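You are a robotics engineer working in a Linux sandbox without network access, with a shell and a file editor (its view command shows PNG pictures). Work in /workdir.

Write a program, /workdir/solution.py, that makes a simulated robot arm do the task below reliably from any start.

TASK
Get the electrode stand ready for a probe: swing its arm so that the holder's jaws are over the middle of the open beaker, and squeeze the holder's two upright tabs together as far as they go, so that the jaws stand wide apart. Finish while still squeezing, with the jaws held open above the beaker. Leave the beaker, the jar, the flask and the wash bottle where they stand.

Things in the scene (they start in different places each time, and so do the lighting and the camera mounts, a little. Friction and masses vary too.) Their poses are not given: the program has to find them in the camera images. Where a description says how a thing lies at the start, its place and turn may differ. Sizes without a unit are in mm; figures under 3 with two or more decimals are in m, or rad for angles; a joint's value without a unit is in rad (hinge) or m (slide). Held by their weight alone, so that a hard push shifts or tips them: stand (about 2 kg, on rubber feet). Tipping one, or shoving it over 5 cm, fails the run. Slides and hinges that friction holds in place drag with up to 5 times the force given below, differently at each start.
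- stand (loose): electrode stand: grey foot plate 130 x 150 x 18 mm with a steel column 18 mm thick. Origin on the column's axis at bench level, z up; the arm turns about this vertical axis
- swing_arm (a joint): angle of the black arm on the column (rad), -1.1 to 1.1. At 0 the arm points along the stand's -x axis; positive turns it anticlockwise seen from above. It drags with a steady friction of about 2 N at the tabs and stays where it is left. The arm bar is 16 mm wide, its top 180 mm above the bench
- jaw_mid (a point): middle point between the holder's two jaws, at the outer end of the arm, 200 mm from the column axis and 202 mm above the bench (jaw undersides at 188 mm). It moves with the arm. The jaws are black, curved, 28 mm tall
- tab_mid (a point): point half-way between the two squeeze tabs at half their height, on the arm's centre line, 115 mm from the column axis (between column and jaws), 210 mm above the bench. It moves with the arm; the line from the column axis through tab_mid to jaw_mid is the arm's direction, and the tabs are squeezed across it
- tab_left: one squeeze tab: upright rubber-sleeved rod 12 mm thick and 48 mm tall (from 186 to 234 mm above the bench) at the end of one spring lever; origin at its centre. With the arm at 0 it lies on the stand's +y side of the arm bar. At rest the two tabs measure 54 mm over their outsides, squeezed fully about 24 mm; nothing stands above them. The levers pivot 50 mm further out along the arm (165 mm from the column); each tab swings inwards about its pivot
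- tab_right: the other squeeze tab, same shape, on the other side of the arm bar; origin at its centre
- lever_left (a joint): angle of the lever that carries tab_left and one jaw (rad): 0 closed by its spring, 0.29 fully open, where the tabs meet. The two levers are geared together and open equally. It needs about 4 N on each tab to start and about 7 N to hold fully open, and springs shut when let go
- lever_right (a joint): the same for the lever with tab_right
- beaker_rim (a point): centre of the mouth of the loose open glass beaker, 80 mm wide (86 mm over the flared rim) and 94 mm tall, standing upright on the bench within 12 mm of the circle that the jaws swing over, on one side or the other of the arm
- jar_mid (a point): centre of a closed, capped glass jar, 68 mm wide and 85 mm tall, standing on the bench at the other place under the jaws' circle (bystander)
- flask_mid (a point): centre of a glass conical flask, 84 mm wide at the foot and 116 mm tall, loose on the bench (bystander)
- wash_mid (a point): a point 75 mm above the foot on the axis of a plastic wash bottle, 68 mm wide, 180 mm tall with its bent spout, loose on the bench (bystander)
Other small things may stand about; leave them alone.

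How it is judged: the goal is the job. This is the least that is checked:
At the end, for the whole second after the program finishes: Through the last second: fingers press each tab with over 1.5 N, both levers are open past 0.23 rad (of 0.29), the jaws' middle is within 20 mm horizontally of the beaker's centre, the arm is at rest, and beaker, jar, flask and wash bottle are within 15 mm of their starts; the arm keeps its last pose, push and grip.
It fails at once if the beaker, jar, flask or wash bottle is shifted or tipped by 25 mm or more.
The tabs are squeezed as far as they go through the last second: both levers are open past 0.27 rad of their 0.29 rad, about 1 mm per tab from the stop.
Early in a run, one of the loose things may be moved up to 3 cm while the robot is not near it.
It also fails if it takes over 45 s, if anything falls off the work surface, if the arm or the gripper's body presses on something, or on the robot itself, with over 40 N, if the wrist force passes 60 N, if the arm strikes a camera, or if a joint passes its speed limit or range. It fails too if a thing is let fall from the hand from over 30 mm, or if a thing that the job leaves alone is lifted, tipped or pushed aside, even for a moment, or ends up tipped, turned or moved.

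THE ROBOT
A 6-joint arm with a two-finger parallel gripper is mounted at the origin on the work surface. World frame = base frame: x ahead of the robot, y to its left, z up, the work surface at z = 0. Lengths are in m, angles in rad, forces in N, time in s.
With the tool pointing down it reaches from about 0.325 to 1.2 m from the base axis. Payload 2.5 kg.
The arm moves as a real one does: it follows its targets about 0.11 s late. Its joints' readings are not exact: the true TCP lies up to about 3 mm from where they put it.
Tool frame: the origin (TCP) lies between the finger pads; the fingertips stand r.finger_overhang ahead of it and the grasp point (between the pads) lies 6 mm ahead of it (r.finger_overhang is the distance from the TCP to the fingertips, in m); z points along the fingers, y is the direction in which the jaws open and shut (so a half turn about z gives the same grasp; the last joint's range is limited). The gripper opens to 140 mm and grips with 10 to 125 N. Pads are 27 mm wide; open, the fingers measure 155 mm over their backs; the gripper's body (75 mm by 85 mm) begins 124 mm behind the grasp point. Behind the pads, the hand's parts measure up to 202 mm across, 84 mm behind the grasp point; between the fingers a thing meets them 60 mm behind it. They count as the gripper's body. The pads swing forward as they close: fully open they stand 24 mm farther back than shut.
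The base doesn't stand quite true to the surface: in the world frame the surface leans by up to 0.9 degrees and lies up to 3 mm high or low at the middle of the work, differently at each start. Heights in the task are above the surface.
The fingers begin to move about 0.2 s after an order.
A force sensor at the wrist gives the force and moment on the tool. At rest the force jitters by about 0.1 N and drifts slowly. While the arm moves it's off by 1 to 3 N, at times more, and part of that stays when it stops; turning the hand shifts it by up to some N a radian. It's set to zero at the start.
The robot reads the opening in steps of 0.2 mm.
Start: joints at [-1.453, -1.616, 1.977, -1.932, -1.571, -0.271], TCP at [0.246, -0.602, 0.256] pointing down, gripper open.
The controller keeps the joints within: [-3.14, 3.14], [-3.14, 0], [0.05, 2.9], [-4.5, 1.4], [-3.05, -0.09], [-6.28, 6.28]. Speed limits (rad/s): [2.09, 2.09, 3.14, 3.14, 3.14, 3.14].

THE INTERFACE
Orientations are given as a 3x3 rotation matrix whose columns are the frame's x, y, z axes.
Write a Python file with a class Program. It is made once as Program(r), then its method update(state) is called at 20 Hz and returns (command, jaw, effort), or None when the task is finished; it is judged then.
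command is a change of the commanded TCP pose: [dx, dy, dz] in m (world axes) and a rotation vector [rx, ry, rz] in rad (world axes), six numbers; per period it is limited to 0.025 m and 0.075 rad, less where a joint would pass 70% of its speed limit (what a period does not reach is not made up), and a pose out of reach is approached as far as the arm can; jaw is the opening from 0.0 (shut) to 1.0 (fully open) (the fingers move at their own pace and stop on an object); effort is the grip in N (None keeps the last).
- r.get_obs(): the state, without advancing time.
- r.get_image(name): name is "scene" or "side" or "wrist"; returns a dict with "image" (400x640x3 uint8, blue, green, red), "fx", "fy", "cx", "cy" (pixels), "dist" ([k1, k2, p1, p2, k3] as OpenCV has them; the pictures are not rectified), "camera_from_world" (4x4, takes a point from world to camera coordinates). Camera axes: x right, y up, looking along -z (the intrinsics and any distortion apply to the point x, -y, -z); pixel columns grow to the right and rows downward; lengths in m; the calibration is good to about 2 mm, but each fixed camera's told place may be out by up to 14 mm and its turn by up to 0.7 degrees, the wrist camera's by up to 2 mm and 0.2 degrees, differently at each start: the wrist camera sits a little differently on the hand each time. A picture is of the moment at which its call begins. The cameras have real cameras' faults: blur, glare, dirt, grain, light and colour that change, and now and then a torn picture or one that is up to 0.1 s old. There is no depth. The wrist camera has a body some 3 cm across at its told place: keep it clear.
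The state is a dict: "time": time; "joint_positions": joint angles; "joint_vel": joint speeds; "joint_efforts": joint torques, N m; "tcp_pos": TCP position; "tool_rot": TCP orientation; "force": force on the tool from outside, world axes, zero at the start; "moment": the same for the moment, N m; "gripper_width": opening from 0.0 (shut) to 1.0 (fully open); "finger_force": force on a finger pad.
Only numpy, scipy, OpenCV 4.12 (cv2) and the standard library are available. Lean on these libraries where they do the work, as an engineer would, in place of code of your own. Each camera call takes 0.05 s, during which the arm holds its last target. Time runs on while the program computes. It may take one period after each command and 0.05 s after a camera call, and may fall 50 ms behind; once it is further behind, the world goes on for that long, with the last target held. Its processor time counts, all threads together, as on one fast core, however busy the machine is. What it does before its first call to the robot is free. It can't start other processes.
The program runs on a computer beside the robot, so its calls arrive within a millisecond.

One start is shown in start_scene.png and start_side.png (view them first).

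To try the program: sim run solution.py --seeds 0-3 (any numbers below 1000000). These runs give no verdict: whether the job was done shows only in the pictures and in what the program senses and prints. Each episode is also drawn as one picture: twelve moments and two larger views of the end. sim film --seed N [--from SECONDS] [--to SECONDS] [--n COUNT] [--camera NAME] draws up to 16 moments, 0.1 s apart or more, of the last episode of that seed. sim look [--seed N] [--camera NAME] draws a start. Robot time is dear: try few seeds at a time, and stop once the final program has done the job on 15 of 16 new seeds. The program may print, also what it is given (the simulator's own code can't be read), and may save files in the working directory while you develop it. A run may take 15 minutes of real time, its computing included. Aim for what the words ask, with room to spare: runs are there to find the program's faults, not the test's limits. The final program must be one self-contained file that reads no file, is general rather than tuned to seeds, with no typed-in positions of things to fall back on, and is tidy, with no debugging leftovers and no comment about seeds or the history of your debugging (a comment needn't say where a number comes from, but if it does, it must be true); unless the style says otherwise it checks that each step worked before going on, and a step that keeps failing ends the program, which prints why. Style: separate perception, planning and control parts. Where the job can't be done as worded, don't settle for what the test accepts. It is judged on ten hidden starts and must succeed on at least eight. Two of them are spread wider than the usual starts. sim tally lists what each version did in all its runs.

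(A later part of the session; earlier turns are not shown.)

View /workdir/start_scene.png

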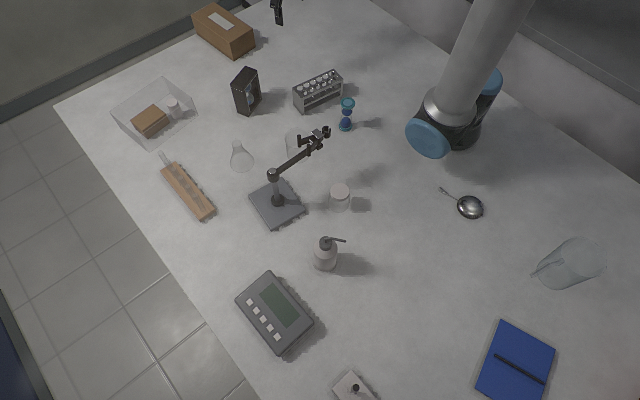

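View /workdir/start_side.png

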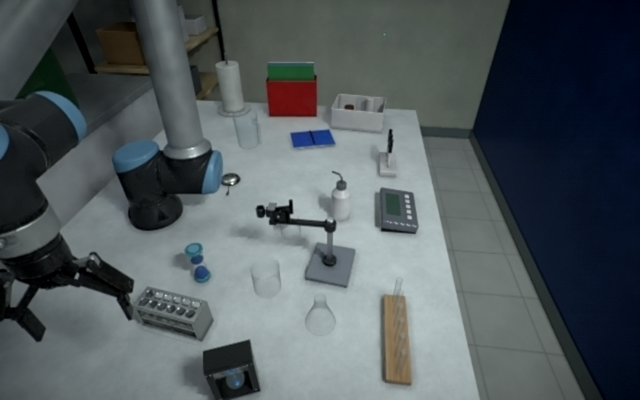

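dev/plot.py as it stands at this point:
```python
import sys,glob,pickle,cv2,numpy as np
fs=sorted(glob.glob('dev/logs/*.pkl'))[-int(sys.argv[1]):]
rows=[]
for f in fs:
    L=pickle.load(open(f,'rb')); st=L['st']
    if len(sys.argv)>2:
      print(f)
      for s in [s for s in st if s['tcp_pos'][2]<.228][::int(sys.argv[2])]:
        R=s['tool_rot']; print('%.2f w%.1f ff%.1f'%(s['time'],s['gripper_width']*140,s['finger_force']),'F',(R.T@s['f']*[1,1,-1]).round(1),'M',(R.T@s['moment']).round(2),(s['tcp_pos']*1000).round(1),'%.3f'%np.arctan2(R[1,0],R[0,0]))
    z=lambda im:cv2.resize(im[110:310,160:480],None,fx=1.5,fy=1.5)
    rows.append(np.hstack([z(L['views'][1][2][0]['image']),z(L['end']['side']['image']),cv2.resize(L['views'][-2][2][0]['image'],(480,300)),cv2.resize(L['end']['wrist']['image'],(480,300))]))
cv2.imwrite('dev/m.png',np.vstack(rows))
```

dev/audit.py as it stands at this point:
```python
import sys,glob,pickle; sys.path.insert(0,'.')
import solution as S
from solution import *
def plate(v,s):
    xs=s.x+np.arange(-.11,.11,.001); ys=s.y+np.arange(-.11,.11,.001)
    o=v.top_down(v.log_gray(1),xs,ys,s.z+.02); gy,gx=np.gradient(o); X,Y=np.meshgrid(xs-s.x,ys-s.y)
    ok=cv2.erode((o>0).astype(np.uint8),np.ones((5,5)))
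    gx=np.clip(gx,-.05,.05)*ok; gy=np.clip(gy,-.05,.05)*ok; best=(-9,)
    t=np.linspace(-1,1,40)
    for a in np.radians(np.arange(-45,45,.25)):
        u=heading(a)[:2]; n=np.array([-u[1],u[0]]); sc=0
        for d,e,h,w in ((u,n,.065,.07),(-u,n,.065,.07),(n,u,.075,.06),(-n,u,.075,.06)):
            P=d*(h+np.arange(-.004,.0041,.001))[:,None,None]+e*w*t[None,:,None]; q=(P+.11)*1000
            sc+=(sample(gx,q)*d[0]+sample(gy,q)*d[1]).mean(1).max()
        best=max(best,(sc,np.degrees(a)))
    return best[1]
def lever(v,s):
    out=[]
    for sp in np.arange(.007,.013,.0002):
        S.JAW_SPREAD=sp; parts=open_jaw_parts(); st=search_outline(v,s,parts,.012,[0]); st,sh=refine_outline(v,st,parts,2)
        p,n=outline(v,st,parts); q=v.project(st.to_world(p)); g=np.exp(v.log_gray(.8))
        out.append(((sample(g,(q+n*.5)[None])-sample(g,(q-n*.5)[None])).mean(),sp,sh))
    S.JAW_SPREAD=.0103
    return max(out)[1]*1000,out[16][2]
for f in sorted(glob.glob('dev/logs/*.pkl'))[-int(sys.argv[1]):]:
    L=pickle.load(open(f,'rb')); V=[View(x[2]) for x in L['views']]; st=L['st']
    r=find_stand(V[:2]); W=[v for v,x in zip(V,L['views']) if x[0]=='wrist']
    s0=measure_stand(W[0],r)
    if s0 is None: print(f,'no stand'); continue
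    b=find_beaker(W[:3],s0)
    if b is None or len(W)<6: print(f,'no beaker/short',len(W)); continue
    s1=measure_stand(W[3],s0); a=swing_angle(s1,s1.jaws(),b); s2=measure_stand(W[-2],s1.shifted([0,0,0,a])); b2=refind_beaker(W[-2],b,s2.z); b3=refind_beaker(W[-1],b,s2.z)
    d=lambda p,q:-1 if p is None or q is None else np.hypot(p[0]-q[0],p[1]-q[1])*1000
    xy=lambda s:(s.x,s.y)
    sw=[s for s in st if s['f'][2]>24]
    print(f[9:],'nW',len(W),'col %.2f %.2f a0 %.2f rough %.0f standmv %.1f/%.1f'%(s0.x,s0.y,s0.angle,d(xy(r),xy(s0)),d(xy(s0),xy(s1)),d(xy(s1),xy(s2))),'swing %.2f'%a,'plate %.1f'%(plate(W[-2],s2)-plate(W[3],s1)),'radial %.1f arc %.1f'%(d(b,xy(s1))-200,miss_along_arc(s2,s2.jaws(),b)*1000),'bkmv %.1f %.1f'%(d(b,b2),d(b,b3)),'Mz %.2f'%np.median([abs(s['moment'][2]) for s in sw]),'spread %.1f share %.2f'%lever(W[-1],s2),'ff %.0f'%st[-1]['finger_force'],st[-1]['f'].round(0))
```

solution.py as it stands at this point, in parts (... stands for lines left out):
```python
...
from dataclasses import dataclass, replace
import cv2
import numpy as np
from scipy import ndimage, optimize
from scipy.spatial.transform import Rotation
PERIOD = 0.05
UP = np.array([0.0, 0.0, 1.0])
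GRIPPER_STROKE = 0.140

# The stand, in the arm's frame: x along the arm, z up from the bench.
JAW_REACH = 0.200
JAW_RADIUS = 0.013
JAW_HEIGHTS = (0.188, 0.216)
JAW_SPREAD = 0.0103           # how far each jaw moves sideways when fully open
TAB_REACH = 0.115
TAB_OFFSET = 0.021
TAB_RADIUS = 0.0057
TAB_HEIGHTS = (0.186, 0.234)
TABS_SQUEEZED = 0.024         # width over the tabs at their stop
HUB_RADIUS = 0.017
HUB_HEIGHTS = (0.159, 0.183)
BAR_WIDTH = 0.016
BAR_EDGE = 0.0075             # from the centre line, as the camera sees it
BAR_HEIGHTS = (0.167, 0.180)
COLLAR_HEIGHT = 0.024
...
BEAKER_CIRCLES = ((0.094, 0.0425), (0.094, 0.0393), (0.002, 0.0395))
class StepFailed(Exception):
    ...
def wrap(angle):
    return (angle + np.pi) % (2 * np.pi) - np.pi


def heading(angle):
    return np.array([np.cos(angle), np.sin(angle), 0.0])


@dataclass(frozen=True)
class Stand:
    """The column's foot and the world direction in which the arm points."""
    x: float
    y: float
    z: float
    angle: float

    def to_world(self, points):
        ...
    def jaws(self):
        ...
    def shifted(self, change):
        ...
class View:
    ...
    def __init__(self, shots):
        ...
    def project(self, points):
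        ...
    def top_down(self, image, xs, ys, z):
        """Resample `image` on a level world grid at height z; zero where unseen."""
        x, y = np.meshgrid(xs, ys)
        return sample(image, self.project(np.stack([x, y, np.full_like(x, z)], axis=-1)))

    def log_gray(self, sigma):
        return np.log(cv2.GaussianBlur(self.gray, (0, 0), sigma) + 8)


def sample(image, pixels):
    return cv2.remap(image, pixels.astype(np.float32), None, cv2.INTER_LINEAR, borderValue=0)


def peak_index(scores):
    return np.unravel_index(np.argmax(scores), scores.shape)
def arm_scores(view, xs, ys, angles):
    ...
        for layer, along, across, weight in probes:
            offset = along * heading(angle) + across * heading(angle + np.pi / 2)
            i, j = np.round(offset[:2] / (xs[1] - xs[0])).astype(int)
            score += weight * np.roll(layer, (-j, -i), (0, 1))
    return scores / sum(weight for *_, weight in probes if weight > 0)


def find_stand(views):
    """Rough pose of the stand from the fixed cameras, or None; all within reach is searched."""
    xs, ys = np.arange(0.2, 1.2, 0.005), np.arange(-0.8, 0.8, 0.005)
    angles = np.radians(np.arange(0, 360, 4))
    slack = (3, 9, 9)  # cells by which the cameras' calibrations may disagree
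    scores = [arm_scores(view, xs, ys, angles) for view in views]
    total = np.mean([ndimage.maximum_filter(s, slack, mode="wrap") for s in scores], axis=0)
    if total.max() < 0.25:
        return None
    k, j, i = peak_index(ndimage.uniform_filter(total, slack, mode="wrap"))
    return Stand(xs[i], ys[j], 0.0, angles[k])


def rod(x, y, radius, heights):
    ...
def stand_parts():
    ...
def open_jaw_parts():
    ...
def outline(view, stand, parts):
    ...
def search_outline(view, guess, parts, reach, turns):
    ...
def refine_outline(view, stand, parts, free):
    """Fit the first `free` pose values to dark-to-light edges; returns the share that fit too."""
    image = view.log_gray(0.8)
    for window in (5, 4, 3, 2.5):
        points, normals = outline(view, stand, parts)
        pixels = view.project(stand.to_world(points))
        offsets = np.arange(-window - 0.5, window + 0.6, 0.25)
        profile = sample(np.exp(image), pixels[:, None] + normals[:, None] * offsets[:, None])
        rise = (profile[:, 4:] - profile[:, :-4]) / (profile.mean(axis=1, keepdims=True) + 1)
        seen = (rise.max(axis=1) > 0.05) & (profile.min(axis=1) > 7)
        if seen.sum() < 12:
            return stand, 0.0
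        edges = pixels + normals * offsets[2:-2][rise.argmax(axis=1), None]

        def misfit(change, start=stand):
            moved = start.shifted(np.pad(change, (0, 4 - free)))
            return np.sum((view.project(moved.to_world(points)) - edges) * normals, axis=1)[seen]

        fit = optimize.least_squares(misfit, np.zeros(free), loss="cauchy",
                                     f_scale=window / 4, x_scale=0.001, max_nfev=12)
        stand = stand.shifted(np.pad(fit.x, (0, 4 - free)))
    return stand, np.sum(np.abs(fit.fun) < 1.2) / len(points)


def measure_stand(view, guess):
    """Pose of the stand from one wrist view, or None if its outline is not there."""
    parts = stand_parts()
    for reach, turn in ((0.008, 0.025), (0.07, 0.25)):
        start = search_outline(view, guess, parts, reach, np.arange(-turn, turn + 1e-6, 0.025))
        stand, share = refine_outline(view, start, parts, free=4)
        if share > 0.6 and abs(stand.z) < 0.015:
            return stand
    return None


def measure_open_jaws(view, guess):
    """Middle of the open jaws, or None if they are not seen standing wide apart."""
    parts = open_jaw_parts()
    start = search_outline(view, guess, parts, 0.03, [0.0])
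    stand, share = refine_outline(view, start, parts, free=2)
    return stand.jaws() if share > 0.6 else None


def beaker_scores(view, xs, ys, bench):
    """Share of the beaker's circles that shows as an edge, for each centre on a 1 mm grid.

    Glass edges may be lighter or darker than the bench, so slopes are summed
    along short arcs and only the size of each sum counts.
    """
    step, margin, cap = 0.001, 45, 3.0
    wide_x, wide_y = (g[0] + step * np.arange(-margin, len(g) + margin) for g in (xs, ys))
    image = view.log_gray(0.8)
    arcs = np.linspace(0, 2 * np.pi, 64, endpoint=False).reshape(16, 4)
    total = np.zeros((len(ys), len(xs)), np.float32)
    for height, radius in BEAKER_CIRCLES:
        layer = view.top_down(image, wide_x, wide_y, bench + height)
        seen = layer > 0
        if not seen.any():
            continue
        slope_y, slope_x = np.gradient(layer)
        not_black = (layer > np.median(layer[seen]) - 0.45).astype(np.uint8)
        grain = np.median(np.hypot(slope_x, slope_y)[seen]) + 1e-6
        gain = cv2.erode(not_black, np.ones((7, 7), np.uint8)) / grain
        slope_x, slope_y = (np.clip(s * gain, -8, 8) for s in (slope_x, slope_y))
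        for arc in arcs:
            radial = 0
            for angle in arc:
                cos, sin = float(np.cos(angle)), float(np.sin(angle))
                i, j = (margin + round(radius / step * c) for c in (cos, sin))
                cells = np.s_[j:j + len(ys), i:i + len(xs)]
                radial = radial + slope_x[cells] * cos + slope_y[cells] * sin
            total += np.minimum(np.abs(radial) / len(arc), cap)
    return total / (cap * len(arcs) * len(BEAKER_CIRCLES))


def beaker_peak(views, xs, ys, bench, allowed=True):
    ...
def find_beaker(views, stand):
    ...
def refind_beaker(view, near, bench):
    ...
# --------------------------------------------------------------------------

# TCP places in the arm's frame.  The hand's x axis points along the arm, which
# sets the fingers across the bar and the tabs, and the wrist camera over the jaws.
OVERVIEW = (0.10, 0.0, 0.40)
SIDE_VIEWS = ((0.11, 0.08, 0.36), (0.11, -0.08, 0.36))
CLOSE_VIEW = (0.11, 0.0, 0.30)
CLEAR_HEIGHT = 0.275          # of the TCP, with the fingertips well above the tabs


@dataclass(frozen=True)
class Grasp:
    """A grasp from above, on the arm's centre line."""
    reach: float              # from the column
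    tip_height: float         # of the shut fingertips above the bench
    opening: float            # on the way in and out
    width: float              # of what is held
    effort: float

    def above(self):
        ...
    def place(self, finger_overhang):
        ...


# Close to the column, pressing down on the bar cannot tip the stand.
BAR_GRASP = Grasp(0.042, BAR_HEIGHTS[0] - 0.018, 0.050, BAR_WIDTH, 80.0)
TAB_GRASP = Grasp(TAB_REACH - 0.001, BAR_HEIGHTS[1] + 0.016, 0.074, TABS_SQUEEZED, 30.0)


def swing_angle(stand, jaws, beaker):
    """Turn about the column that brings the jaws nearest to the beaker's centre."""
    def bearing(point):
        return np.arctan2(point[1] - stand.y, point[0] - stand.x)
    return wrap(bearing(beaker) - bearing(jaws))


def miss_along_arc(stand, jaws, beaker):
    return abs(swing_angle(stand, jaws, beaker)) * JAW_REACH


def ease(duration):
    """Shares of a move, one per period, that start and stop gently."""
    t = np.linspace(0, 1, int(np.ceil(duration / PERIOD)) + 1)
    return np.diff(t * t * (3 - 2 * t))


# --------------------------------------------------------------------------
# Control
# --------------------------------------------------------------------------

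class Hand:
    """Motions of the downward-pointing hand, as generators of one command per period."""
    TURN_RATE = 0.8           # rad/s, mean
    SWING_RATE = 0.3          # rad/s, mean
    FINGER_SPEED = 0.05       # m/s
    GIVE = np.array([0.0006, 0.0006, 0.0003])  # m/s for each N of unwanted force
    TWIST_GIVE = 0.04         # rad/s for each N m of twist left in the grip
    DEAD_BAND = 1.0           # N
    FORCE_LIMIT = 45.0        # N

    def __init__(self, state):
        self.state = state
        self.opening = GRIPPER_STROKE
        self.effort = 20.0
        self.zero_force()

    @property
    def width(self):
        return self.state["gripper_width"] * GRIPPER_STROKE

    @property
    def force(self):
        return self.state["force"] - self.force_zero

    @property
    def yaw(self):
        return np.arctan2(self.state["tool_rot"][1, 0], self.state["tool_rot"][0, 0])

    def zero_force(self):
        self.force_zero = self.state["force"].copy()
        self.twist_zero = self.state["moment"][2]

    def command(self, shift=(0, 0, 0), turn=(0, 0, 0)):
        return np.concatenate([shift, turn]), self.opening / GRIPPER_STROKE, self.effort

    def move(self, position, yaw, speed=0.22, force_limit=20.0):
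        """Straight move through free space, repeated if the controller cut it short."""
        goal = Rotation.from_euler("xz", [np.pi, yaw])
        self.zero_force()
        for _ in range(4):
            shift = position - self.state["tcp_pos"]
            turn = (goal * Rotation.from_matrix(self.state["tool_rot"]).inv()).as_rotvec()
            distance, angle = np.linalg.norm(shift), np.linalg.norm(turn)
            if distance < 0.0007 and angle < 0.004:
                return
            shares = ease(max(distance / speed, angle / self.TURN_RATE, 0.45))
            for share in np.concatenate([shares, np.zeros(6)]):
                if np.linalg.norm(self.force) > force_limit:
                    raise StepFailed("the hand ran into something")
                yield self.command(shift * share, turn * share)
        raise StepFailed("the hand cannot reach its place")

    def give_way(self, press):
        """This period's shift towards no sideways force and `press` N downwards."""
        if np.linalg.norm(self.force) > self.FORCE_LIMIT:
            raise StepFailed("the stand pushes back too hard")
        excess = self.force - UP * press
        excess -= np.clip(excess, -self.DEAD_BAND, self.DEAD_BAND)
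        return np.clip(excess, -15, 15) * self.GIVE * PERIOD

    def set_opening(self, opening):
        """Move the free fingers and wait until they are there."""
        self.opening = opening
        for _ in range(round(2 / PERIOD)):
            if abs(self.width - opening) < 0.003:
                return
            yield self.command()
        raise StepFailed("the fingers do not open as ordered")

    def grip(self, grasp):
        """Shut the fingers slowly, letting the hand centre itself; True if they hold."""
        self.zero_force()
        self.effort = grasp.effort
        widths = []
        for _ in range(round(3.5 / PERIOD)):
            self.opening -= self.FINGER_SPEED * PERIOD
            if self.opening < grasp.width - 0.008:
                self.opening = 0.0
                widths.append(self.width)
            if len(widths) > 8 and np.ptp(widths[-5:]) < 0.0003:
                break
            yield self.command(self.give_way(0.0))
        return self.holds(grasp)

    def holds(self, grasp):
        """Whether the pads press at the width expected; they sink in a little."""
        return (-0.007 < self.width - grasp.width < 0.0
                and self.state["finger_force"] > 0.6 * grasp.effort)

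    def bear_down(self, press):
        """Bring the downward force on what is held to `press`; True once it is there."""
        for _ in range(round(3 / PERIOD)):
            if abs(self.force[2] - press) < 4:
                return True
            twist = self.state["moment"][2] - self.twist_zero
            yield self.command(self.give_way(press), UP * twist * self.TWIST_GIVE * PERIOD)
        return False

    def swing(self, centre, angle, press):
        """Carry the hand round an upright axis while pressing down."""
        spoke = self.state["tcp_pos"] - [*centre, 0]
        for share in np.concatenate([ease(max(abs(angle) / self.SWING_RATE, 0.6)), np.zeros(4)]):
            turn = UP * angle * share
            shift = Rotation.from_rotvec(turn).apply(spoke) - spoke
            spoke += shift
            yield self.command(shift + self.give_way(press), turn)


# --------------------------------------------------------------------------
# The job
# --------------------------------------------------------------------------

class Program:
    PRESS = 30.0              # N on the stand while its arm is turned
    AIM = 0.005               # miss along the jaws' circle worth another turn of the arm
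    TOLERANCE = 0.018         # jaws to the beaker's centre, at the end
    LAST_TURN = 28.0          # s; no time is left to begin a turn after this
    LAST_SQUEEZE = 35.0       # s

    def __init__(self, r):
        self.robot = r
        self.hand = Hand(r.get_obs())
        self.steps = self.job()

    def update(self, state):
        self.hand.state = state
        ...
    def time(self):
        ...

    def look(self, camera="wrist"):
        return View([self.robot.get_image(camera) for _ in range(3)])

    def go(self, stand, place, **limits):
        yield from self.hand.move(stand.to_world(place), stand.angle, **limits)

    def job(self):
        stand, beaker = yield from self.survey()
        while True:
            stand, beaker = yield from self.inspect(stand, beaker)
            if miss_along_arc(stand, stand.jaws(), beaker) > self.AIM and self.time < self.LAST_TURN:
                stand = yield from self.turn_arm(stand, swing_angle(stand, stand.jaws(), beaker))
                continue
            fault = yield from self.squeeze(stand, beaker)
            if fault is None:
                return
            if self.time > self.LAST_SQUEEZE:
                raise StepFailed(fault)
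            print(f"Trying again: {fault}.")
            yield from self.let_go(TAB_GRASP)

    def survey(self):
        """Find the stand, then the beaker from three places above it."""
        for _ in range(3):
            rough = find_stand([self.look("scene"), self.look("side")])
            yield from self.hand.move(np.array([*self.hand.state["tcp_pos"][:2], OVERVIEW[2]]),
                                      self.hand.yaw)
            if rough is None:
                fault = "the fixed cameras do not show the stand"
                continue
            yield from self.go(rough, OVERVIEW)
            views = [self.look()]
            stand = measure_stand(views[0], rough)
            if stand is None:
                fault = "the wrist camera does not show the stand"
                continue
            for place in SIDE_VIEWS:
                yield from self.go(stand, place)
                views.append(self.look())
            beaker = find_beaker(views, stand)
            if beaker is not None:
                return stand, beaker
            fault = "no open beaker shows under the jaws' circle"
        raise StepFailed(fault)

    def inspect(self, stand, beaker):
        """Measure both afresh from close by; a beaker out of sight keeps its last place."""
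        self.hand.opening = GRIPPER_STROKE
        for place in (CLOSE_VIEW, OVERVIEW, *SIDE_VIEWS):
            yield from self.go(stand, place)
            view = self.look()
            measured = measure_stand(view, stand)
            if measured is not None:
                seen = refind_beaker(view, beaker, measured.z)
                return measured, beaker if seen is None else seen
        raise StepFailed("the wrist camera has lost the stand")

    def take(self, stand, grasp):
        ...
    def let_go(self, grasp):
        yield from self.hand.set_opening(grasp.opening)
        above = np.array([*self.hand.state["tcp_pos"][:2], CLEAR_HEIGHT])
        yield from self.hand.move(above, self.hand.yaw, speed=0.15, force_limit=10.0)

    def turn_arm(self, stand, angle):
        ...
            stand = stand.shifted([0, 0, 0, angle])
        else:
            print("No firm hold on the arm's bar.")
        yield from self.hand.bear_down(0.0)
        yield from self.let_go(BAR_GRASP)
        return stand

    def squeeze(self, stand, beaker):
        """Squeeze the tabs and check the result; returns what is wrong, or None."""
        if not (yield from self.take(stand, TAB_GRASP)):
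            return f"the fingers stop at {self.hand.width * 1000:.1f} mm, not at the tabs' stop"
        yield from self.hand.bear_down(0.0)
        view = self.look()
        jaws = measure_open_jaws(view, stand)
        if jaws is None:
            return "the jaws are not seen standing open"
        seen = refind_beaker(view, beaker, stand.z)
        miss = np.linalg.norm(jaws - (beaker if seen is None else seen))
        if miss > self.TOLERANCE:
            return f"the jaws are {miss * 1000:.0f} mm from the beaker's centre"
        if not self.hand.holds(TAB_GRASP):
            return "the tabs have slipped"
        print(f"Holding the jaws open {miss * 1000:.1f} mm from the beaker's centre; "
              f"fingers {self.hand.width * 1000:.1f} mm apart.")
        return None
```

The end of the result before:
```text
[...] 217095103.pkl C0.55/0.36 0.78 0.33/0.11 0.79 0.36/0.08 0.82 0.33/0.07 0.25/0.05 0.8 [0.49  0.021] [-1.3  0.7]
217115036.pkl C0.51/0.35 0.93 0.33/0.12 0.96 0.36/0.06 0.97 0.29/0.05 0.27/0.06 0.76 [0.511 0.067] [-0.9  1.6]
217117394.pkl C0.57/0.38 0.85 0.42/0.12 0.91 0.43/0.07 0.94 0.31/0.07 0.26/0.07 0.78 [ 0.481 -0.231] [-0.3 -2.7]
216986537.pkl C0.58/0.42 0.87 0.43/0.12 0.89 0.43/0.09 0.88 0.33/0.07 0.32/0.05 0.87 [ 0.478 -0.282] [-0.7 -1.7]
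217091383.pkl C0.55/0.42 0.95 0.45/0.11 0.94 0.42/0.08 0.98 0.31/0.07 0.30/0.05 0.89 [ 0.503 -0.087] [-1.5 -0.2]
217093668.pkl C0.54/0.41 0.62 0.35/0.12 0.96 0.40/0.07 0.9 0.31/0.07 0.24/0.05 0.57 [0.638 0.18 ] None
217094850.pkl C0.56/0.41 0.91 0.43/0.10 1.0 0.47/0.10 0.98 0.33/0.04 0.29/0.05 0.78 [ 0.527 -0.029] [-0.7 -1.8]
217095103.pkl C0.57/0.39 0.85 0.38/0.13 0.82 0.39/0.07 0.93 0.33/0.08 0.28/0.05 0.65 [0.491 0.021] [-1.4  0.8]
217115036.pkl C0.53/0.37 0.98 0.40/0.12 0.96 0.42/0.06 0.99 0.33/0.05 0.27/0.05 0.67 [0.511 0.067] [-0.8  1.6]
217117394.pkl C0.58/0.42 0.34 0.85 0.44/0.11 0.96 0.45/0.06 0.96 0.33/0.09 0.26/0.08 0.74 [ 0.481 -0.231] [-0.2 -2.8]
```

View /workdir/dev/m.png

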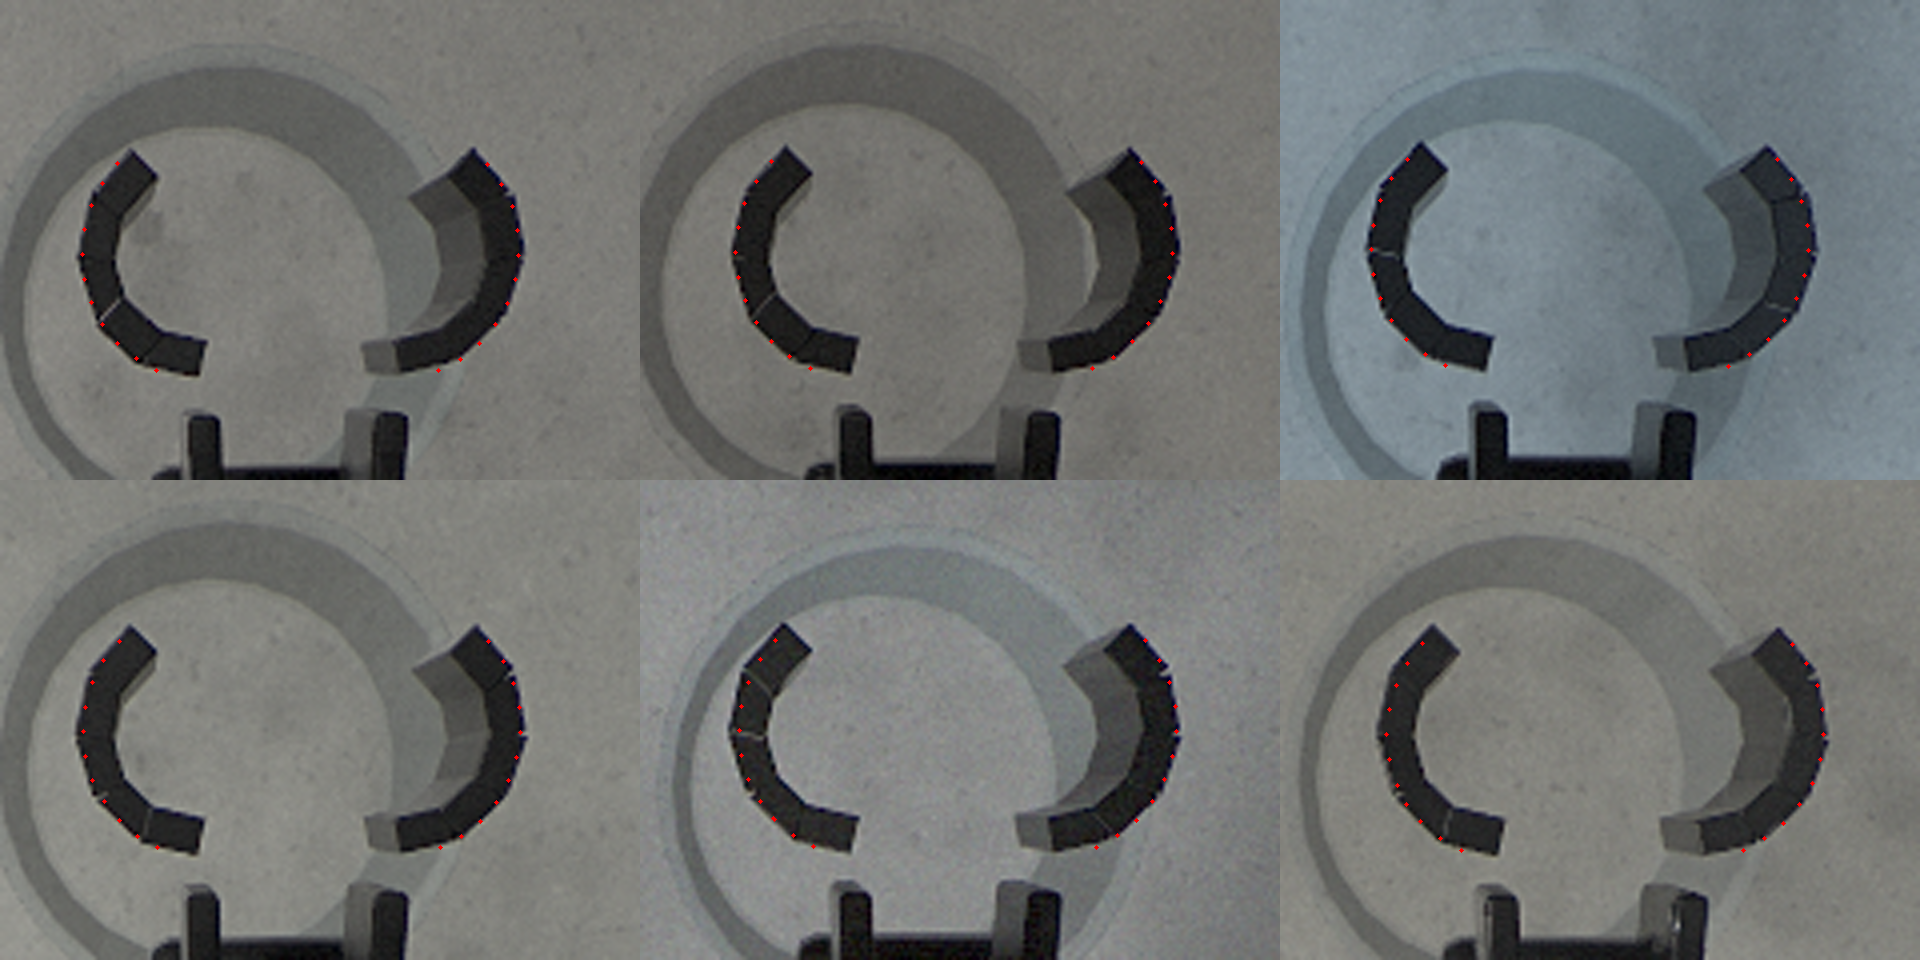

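```bash
cd /workdir; python3 - <<'E'
s=open('solution.py').read()
def rep(a,b):
    global s
    assert s.count(a)==1,a
    s=s.replace(a,b)
def between(a,b,new):
    global s
    i=s.index(a); j=s.index(b,i); s=s[:i]+new+s[j:]
rep("JAW_SPREAD = 0.0103","JAW_SPREAD = 0.0108")
between("def find_stand(views)","def rod(",'''def stand_candidates(views):
    """Rough poses at which the fixed cameras may show the stand, the likeliest first."""
    xs, ys = np.arange(0.2, 1.2, 0.005), np.arange(-0.7, 0.7, 0.005)
    angles = np.radians(np.arange(0, 360, 4))
    slack = (3, 9, 9)  # cells by which the cameras' calibrations may disagree
    total = np.mean([ndimage.maximum_filter(arm_scores(view, xs, ys, angles), slack, mode="wrap")
                     for view in views], axis=0)
    total = ndimage.uniform_filter(total, slack, mode="wrap")
    x, y = np.meshgrid(xs, ys)
    total[:, (np.hypot(x, y) < 0.45) | (np.hypot(x, y) > 1.05)] = 0  # no room to work round it
    candidates = []
    while len(candidates) < 3 and total.max() > 0.2:
        k, j, i = peak_index(total)
        candidates.append(Stand(xs[i], ys[j], 0.0, angles[k]))
        total[:, np.hypot(x - xs[i], y - ys[j]) < 0.06] = 0
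    return candidates


''')
between('''    for reach, turn in ((0.008''',"def measure_open_jaws",'''    best_share, best = 0.55, None
    for reach, turn in ((0.008, 0.025), (0.07, 0.25)):
        start = search_outline(view, guess, parts, reach, np.arange(-turn, turn + 1e-6, 0.025))
        stand, share = refine_outline(view, start, parts, free=4)
        if share > best_share and abs(stand.z) < 0.015:
            best_share, best = share, stand
        if best_share > 0.8:
            break
    return best


''')
rep("return stand.jaws() if share > 0.6","return stand.jaws() if share > 0.5")
rep('''    image = view.log_gray(0.8)
    for window''','''    image = cv2.GaussianBlur(view.gray, (0, 0), 0.8) + 8  # above zero, which marks the unseen
    for window''')
rep("sample(np.exp(image), ","sample(image, ")
between("def miss_along_arc","def ease(",'''@dataclass(frozen=True)
class Adjustment:
    """What brings the jaws over the beaker: a turn of the arm, then a slide of the stand."""
    turn: float
    slide: float              # along the arm

    def needed(self):
        return abs(self.turn) * JAW_REACH > AIM or self.slide != 0


def plan_adjustment(stand, beaker):
    """The stand is slid only if the beaker stands too far off the jaws' circle for a turn alone."""
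    dx, dy = beaker - [stand.x, stand.y]
    off_circle = np.hypot(dx, dy) - JAW_REACH
    slide = off_circle - np.copysign(AIM, off_circle) if abs(off_circle) > OFF_CIRCLE_LIMIT else 0.0
    return Adjustment(wrap(np.arctan2(dy, dx) - stand.angle), np.clip(slide, -MAX_SLIDE, MAX_SLIDE))


''')
between("def swing_angle","@dataclass(frozen=True)\nclass Adjustment","")
rep('''well above the tabs
''','''well above the tabs

AIM = 0.006                   # a miss along the jaws' circle that is not worth a turn
OFF_CIRCLE_LIMIT = 0.015      # a miss across it that is left as it is
MAX_SLIDE = 0.035
TOLERANCE = 0.018             # jaws to the beaker's centre, at the end
''')
rep('''            yield self.command(shift + self.give_way(press), turn)
''','''            yield self.command(shift + self.give_way(press), turn)

    def slide(self, distance):
        """Draw what is held along the hand's x axis, giving way in height only."""
        shift = heading(self.yaw) * distance
        for share in np.concatenate([ease(abs(distance) / self.SLIDE_SPEED), np.zeros(4)]):
            yield self.command(shift * share + self.give_way(0.0) * UP)
''')
rep('''    FINGER_SPEED = 0.05 ''','''    SLIDE_SPEED = 0.02        # m/s, mean
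    FINGER_SPEED = 0.05 ''')
between("    AIM = 0.005 ","\n    def __init__(self, r)",'''    LAST_TURN = 25.0          # s; no time is left to begin a turn after this
    LAST_SQUEEZE = 33.0       # s; nor to let go and squeeze again after this
''')
between("    def job(self)","    def inspect(",'''    def job(self):
        stand, view = yield from self.locate_stand()
        beaker = yield from self.locate_beaker(stand, view)
        while True:
            stand, beaker = yield from self.inspect(stand, beaker)
            adjustment = plan_adjustment(stand, beaker)
            if adjustment.needed() and self.time < self.LAST_TURN:
                stand = yield from self.adjust(stand, adjustment)
                continue
            fault = yield from self.squeeze(stand, beaker)
            if fault is None:
                return
            if self.time > self.LAST_SQUEEZE:
                raise StepFailed(fault)
            print(f"Trying again: {fault}.")
            yield from self.let_go(TAB_GRASP)

    def locate_stand(self):
        """Visit the fixed cameras' candidates until the wrist camera confirms one."""
        candidates = stand_candidates([self.look("scene"), self.look("side")])
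        yield from self.hand.rise_to(OVERVIEW[2])
        for rough in candidates:
            for place in (OVERVIEW, SIDE_VIEWS[0]):
                yield from self.go(rough, place)
                view = self.look()
                stand = measure_stand(view, rough)
                if stand is not None:
                    return stand, view
        raise StepFailed("the cameras do not show the stand")

    def locate_beaker(self, stand, first_view):
        """Look from both sides, since the stand's arm may hide the beaker from one."""
        views = [first_view]
        for _ in range(3):
            for place in SIDE_VIEWS:
                yield from self.go(stand, place)
                views.append(self.look())
            beaker = find_beaker(views, stand)
            if beaker is not None:
                return beaker
            views = []
        raise StepFailed("no open beaker shows under the jaws' circle")

''')
between("        above = np.array([*self.hand.state","    def squeeze(",'''        yield from self.hand.rise_to(CLEAR_HEIGHT, speed=0.15, force_limit=10.0)

    def adjust(self, stand, adjustment):
        """Work the arm by its bar; returns the pose that the stand should now have."""
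        hand = self.hand
        if (yield from self.take(stand, BAR_GRASP)) and (yield from hand.bear_down(self.PRESS)):
            yield from hand.swing((stand.x, stand.y), adjustment.turn, self.PRESS)
            yield from hand.bear_down(0.0)
            stand = stand.shifted([0, 0, 0, adjustment.turn])
            if adjustment.slide:
                print(f"The beaker is off the jaws' circle: sliding the stand "
                      f"{adjustment.slide * 1000:.0f} mm.")
                yield from hand.slide(adjustment.slide)
                stand = stand.shifted([*heading(stand.angle) * adjustment.slide, 0])
        else:
            print("No firm hold on the arm's bar.")
        yield from self.let_go(BAR_GRASP)
        return stand

''')
rep('''    def give_way(self, press)''','''    def rise_to(self, height, **limits):
        yield from self.move(np.array([*self.state["tcp_pos"][:2], height]), self.yaw, **limits)

    def give_way(self, press)''')
rep("self.TOLERANCE","TOLERANCE")
open('solution.py','w').write(s)
E
cat > dev/shim.py <<'E'
def find_stand(v): return stand_candidates(v)[0]
def swing_angle(s,j,b): return plan_adjustment(s,b).turn
def miss_along_arc(s,j,b): return abs(swing_angle(s,j,b))*.2
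E
sed -i 's/^from solution import \*/from solution import *\nexec(open("dev\/shim.py").read())/; s/JAW_SPREAD=.0103/JAW_SPREAD=.0108/; s/out\[16\]/out[19]/' dev/audit.py dev/marg.py
python3 dev/marg.py 7 0 0;python3 dev/marg.py 7 2 8
cat solution.py dev/log.py - > dev/fake.py <<'E'

# pretend the beaker stands 28 mm off the circle, to exercise the slide
_off=[None]
_fb,_rb=find_beaker,refind_beaker
def find_beaker(v,s):
    b=_fb(v,s); u=(b-[s.x,s.y]); _off[0]=u/np.linalg.norm(u)*.028*np.sign(wrap(np.arctan2(u[1],u[0])-s.angle)); return b+_off[0]
def refind_beaker(v,n,z):
    b=_rb(v,n-_off[0],z); return None if b is None else b+_off[0]
E
sim run dev/fake.py --seeds 5-6;  python3 dev/plot.py 2 5 | cut -c1-120
```

View /workdir/dev/m.png

```text
216986537.pkl C0.58/0.42 0.87 0.43/0.12 0.89 0.43/0.09 0.88 0.33/0.07 0.32/0.05 0.83 [ 0.478 -0.282] [-0.8 -1.9]
217091383.pkl C0.55/0.42 0.95 0.45/0.11 0.94 0.42/0.08 0.98 0.31/0.07 0.30/0.05 1.0 [ 0.503 -0.087] [-1.7 -0.1]
217093668.pkl C0.54/0.41 0.62 0.94 0.36/0.12 0.96 0.40/0.07 0.9 0.31/0.07 0.24/0.05 0.96 [0.636 0.179] [-0.3  1.7]
217094850.pkl C0.56/0.41 0.91 0.43/0.10 1.0 0.47/0.10 0.98 0.33/0.04 0.29/0.05 1.0 [ 0.527 -0.029] [-0.7 -2. ]
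217095103.pkl C0.57/0.39 0.85 0.38/0.13 0.82 0.39/0.07 0.93 0.33/0.08 0.28/0.05 1.0 [0.491 0.021] [-1.7  0.6]
217115036.pkl C0.53/0.37 0.98 0.40/0.12 0.96 0.42/0.06 0.99 0.33/0.05 0.27/0.05 1.0 [0.511 0.067] [-1.1  1.5]
217117394.pkl C0.58/0.42 0.34 0.85 0.44/0.11 0.96 0.45/0.06 0.96 0.33/0.09 0.26/0.08 1.0 [ 0.481 -0.231] [-0.4 -2.7]
216986537.pkl C0.54/0.35 0.74 0.77 0.31/0.07 0.68 0.68 0.38/0.07 0.76 0.76 0.27/0.04 0.28/0.05 0.8 [ 0.477 -0.281] [-0.6 -1.8]
217091383.pkl C0.46/0.34 0.79 0.77 0.33/0.08 0.79 0.79 0.38/0.07 0.77 0.77 0.29/0.03 0.31/0.03 0.91 [ 0.503 -0.087] [-1.3 -0.3]
217093668.pkl C0.48/0.33 0.79 0.74 0.23/0.09 0.72 0.72 0.29/0.07 0.77 0.77 0.26/0.05 0.20/0.05 0.93 [0.637 0.18 ] [-0.3  1.8]
217094850.pkl C0.48/0.35 0.85 0.36/0.10 0.78 0.78 0.42/0.08 0.85 0.29/0.05 0.28/0.05 0.98 [ 0.527 -0.028] [-0.9 -1.9]
217095103.pkl C0.53/0.32 0.69 0.74 0.24/0.08 0.6 0.6 0.27/0.08 0.73 0.73 0.30/0.04 0.22/0.05 1.0 [0.49 0.02] [-1.4  0.7]
217115036.pkl C0.48/0.33 0.83 0.21/0.08 0.81 0.25/0.05 0.81 0.24/0.05 0.25/0.05 1.0 [0.511 0.066] [-1.2  1.5]
217117394.pkl C0.54/0.34 0.77 0.79 0.33/0.09 0.81 0.38/0.06 0.78 0.78 0.28/0.05 0.23/0.05 0.87 [ 0.481 -0.23 ] [-0.3 -2.5]
seed 5: ran (26.0 s, 1.0 s of it while the program computed)
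  peaks (forces smoothed over 0.04 s; joint_speed as a share of its limit): {'wrist_N': 29.07, 'joint_speed': 0.55}
  printed:
    The beaker is off the jaws' circle: sliding the stand 23 mm.
    Holding the jaws open 6.1 mm from the beaker's centre; fingers 20.6 mm apart.
    /workdir/dev/logs/217301938.pkl
seed 6: ran (25.22 s, 0.97 s of it while the program computed)
  peaks (forces smoothed over 0.04 s; joint_speed as a share of its limit): {'wrist_N': 29.87, 'joint_speed': 0.47}
  printed:
    The beaker is off the jaws' circle: sliding the stand -26 mm.
    Holding the jaws open 10.1 mm from the beaker's centre; fingers 20.5 mm apart.
    /workdir/dev/logs/217302394.pkl
seed 5 drawn, picture: /workdir/pics/film_16_5.png
seed 6 drawn, picture: /workdir/pics/film_16_6.png
2 run
dev/logs/217301938.pkl
10.50 w50.0 ff0.0 F [0.5 0.4 0.2] M [ 0.06 -0.16 -0.07] [660.1  -7.  225.8] 2.569
10.75 w50.0 ff0.0 F [-0.1  0.6 -0.6] M [ 0.08 -0.17 -0.06] [660.   -7.  194.6] 2.569
11.00 w50.0 ff0.0 F [ 0.   0.1 -0.6] M [ 0.07 -0.18 -0.06] [659.9  -7.  174.5] 2.569
11.25 w50.0 ff0.0 F [ 0.  -0.1 -0.2] M [ 0.06 -0.18 -0.07] [660.   -7.  171.8] 2.569
11.50 w50.0 ff0.0 F [-0.1 -0.2 -0.4] M [ 0.07 -0.18 -0.07] [660.   -7.  171.8] 2.569
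11.75 w37.6 ff0.0 F [ 0.  -0.2 -0.3] M [ 0.07 -0.18 -0.07] [660.   -7.  171.8] 2.569
12.00 w25.1 ff0.0 F [-0.2 -0.1 -0.3] M [ 0.06 -0.17 -0.06] [660.   -7.  171.8] 2.569
12.25 w14.4 ff47.9 F [1.9 2.1 3. ] M [-0.66  0.55 -0.13] [660.2  -6.8 172. ] 2.569
12.50 w13.2 ff77.9 F [0.2 1.4 1.4] M [-0.5  -0.02 -0.14] [660.2  -6.7 172.1] 2.569
12.75 w13.2 ff79.3 F [ 6.9 -1.4 14.8] M [ 0.5   2.24 -0.11] [660.3  -6.7 172. ] 2.569
13.00 w13.2 ff80.1 F [ 5.7 -1.2 21. ] M [ 0.41  1.89 -0.1 ] [660.2  -6.7 171.8] 2.569
13.25 w13.2 ff80.4 F [ 3.6 -0.4 24.1] M [ 0.16  1.21 -0.08] [660.   -6.6 171.7] 2.569
13.50 w13.2 ff80.7 F [ 2.8 -0.1 26.3] M [ 0.07  0.97 -0.06] [659.9  -6.6 171.6] 2.570
13.75 w13.2 ff81.0 F [ 0.7  5.  25.5] M [-1.67  0.35  0.74] [659.7  -6.9 171.6] 2.582
14.00 w13.2 ff81.5 F [ 1.   2.  28.2] M [-0.61  0.32  0.86] [658.9  -8.2 171.6] 2.625
14.25 w13.2 ff81.6 F [ 0.1  1.3 27.8] M [-0.34  0.17  0.91] [657.5 -10.7 171.5] 2.695
14.50 w13.2 ff81.7 F [ 0.5  1.  28.4] M [-0.33  0.13  0.93] [656.  -14.2 171.5] 2.786
14.75 w13.2 ff81.7 F [ 0.1  1.6 28.1] M [-0.37 -0.04  0.93] [654.7 -18.4 171.4] 2.889
15.00 w13.2 ff81.7 F [-0.6  1.7 28.2] M [-0.38 -0.14  0.94] [653.8 -22.9 171.3] 2.999
15.25 w13.2 ff81.7 F [ 0.3  0.9 28.2] M [-0.29 -0.28  0.97] [653.4 -27.5 171.3] 3.109
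15.50 w13.2 ff81.8 F [-0.1  0.9 28.1] M [-0.3  -0.3   0.96] [653.4 -31.9 171.2] -3.071
15.75 w13.2 ff81.8 F [-0.6  1.3 28.1] M [-0.28 -0.36  0.96] [653.9 -35.7 171.2] -2.980
16.00 w13.2 ff81.8 F [-0.7  0.9 28.8] M [-0.26 -0.41  0.97] [654.4 -38.6 171.1] -2.910
16.25 w13.2 ff81.8 F [-0.8  0.7 28.4] M [-0.22 -0.46  0.97] [654.9 -40.4 171.1] -2.866
16.50 w13.2 ff81.9 F [-1.   0.8 28.8] M [-0.18 -0.42  0.98] [655.  -40.9 171.1] -2.853
16.75 w13.2 ff80.4 F [-5.3 -1.6 18.9] M [ 0.71 -1.98  0.71] [654.9 -40.8 171.2] -2.857
17.00 w13.2 ff79.0 F [-6.3 -3.   9.3] M [ 1.22 -2.25  0.27] [655.  -40.7 171.4] -2.864
17.25 w13.2 ff78.7 F [-2.7 -2.9  7.1] M [ 1.17 -1.14  0.05] [655.2 -40.7 171.5] -2.868
17.50 w13.2 ff78.4 F [-2.2 -2.4  3.9] M [ 1.05 -1.   -0.02] [655.3 -40.7 171.6] -2.869
17.75 w13.2 ff77.9 F [-8.8  0.2 -1. ] M [ 0.3  -3.2   0.06] [654.4 -40.8 171.7] -2.869
18.00 w13.2 ff78.0 F [-7.9  0.8 -0.1] M [-0.04 -2.84  0.01] [649.3 -42.1 171.6] -2.869
18.25 w13.2 ff78.1 F [-7.2  1.1 -0.2] M [-0.12 -2.72 -0.06] [642.3 -44.  171.6] -2.869
18.50 w13.2 ff78.1 F [-7.4  0.6 -0. ] M [-0.11 -2.66 -0.06] [636.1 -45.7 171.6] -2.869
18.75 w13.2 ff78.1 F [-7.2  1.  -0.3] M [-0.12 -2.68 -0.06] [633.4 -46.5 171.6] -2.869
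19.00 w13.2 ff78.1 F [-7.3  1.  -0. ] M [-0.13 -2.73 -0.05] [633.3 -46.5 171.6] -2.869
19.25 w50.0 ff0.0 F [-0.1 -0.1 -0.5] M [ 0.11 -0.11 -0.03] [632.6 -46.6 171.1] -2.869
19.50 w50.0 ff0.0 F [ 0.2  0.2 -1.9] M [ 0.12 -0.1  -0.01] [632.3 -46.5 192.1] -2.869
22.45 w73.9 ff0.0 F [ 0.4  0.1 -1.1] M [ 0.12 -0.09 -0.02] [563.3 -66.7 223.3] -2.870
22.70 w73.9 ff0.0 F [ 0.3 -0.   0. ] M [ 0.11 -0.08 -0.01] [563.4 -66.7 218.2] -2.870
22.95 w73.9 ff0.0 F [-0.   0.2  0.1] M [ 0.1  -0.09 -0.  ] [563.4 -66.7 218.2] -2.870
23.20 w61.5 ff0.0 F [ 0.2  0.  -0.1] M [ 0.1  -0.09 -0.01] [563.4 -66.7 218.2] -2.870
23.45 w49.3 ff4.7 F [-3.2 -2.   2.7] M [ 0.71 -1.13 -0.01] [563.9 -67.  218.7] -2.870
23.70 w36.8 ff6.0 F [-4.5  1.3  6.8] M [-0.53 -1.7   0.03] [564.5 -66.8 219.2] -2.870
23.95 w24.4 ff7.1 F [-4.6  1.7  7.7] M [-0.61 -1.75  0.  ] [565.  -66.6 219.7] -2.870
24.20 w20.6 ff29.0 F [-3.6  0.2  6. ] M [-0.16 -1.4  -0.01] [565.3 -66.5 220.1] -2.870
dev/logs/217302394.pkl
10.07 w50.0 ff0.0 F [0.5 0.4 0.7] M [0.09 0.   0.08] [628.3 -74.5 224.1] -2.856
10.32 w50.0 ff0.0 F [ 0.5  0.  -0.3] M [0.1  0.   0.07] [628.2 -74.5 194.2] -2.856
10.57 w50.0 ff0.0 F [ 0.  -0.  -0.5] M [0.09 0.01 0.08] [628.  -74.4 177.7] -2.856
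10.82 w50.0 ff0.0 F [ 0.  0. -0.] M [0.09 0.   0.06] [628.2 -74.5 176.6] -2.856
11.07 w47.5 ff0.0 F [ 0.  -0.  -0.1] M [0.1  0.   0.07] [628.2 -74.5 176.6] -2.856
11.32 w35.1 ff0.0 F [ 0.  -0.  -0.2] M [ 0.09 -0.01  0.08] [628.2 -74.5 176.5] -2.856
11.57 w22.6 ff0.0 F [ 0.1 -0.2 -0.1] M [ 0.1  -0.01  0.07] [628.2 -74.5 176.6] -2.856
11.82 w13.0 ff78.0 F [3.4 4.5 7.2] M [-1.58  1.16  0.06] [628.2 -74.3 176.9] -2.856
12.07 w13.0 ff78.0 F [-1.2  0.4  0.2] M [-0.07 -0.48  0.06] [628.1 -74.2 176.9] -2.856
12.32 w13.0 ff79.7 F [ 6.3  4.9 16.9] M [-1.77  2.17  0.07] [628.2 -74.3 176.7] -2.856
12.57 w13.0 ff80.2 F [ 3.7  3.2 21.2] M [-1.22  1.34  0.05] [628.  -74.3 176.6] -2.856
12.82 w13.0 ff80.6 F [ 2.4  2.8 25. ] M [-1.08  0.93  0.06] [627.8 -74.2 176.5] -2.856
13.07 w13.0 ff80.8 F [ 1.6  1.7 26.4] M [-0.88  0.64  0.06] [627.8 -74.2 176.4] -2.856
13.32 w13.0 ff81.0 F [ 0.8 -2.  25.4] M [ 0.42  0.38 -0.52] [627.7 -74.  176.4] -2.864
13.57 w13.0 ff81.8 F [ 2.7 -1.6 29.2] M [ 0.38  1.01 -0.9 ] [627.3 -72.6 176.4] -2.908
13.82 w13.0 ff81.8 F [ 1.8 -1.6 29.3] M [ 0.5   0.85 -0.88] [626.6 -69.7 176.4] -2.981
14.07 w13.0 ff81.8 F [ 2.4 -2.3 29.3] M [ 0.65  0.9  -0.88] [626.1 -65.9 176.4] -3.076
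14.32 w13.0 ff81.7 F [ 2.1 -2.1 29.5] M [ 0.79  0.79 -0.85] [625.9 -61.5 176.4] 3.100
14.57 w13.0 ff81.7 F [ 1.5 -2.9 29.2] M [ 0.89  0.65 -0.84] [626.2 -57.1 176.4] 2.990
14.82 w13.0 ff81.8 F [ 2.  -2.9 29.5] M [ 0.88  0.68 -0.84] [626.9 -53.  176.4] 2.887
15.07 w13.0 ff81.7 F [ 0.6 -2.5 29.1] M [ 0.75  0.36 -0.84] [627.8 -49.6 176.4] 2.799
15.32 w13.0 ff81.8 F [ 1.  -2.2 29.2] M [ 0.71  0.42 -0.85] [628.7 -47.3 176.4] 2.736
15.57 w13.0 ff81.7 F [ 0.7 -1.6 28.6] M [ 0.56  0.19 -0.87] [629.1 -46.2 176.4] 2.707
15.82 w13.0 ff81.3 F [-1.3 -1.1 25.2] M [ 0.33 -0.45 -0.79] [629.1 -46.1 176.4] 2.705
16.07 w13.0 ff79.4 F [-5.3 -1.1 12.6] M [ 0.28 -1.93 -0.38] [628.8 -46.1 176.7] 2.712
16.32 w13.0 ff78.6 F [-5.  -0.8  6.3] M [ 0.15 -1.85 -0.1 ] [628.7 -46.3 176.8] 2.717
16.57 w13.0 ff78.3 F [-4.1 -0.   4. ] M [-0.11 -1.52 -0.01] [628.9 -46.3 176.9] 2.718
16.82 w13.0 ff79.1 F [ 7.1  1.1 11.3] M [-0.4   2.29 -0.  ] [629.6 -46.5 176.9] 2.719
17.07 w13.0 ff78.5 F [ 9.2 -1.5  6. ] M [0.3  2.87 0.06] [633.2 -48.2 177. ] 2.719
17.32 w13.0 ff78.1 F [ 7.9 -1.3  1.2] M [0.41 2.33 0.09] [639.3 -51.1 177. ] 2.719
17.57 w13.0 ff78.0 F [ 6.7 -1.2  0.1] M [0.4  2.16 0.1 ] [645.6 -53.9 176.9] 2.719
17.82 w13.0 ff77.9 F [ 7.1 -1.3 -0.1] M [0.41 2.06 0.1 ] [649.9 -55.9 176.9] 2.719
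18.07 w13.0 ff77.9 F [ 7.2 -1.5  0.1] M [0.43 2.14 0.1 ] [650.9 -56.3 176.9] 2.719
18.32 w22.9 ff0.0 F [ 0.8 -1.7 -0.4] M [ 0.11 -0.06  0.13] [651.1 -56.4 176.9] 2.719
18.57 w50.0 ff0.0 F [-0.1  0.5 -1.8] M [ 0.13 -0.04  0.13] [651.3 -56.5 179.9] 2.719
18.82 w50.0 ff0.0 F [-0.1  0.7  0.5] M [ 0.12 -0.05  0.14] [651.5 -56.6 215.6] 2.719
21.87 w73.9 ff0.0 F [ 0.1 -0.1  0.2] M [ 0.1  -0.06  0.12] [584.8 -26.9 223.9] 2.719
22.12 w73.9 ff0.0 F [-0.2 -0.1  0. ] M [ 0.11 -0.04  0.13] [584.9 -27.  223.8] 2.719
22.37 w64.0 ff0.0 F [-0.3  0.1  0. ] M [ 0.12 -0.05  0.13] [584.9 -26.9 223.9] 2.719
22.62 w51.8 ff4.0 F [-1.4 -3.   2.3] M [ 1.26 -0.4   0.12] [585.1 -27.2 224.1] 2.719
22.87 w39.3 ff5.7 F [-4.6 -1.4  5.6] M [ 0.74 -1.61  0.14] [585.8 -27.7 224.8] 2.719
23.12 w26.9 ff6.8 F [-4.5 -1.8  6.9] M [ 0.84 -1.62  0.12] [586.3 -28.1 225.3] 2.719
23.37 w20.6 ff29.0 F [-3.8 -0.6  6.5] M [ 0.43 -1.33  0.14] [586.6 -28.4 225.7] 2.719
23.62 w20.5 ff29.1 F [-3.9 -0.1  3.9] M [ 0.22 -1.37  0.13] [586.8 -28.5 225.9] 2.719
```

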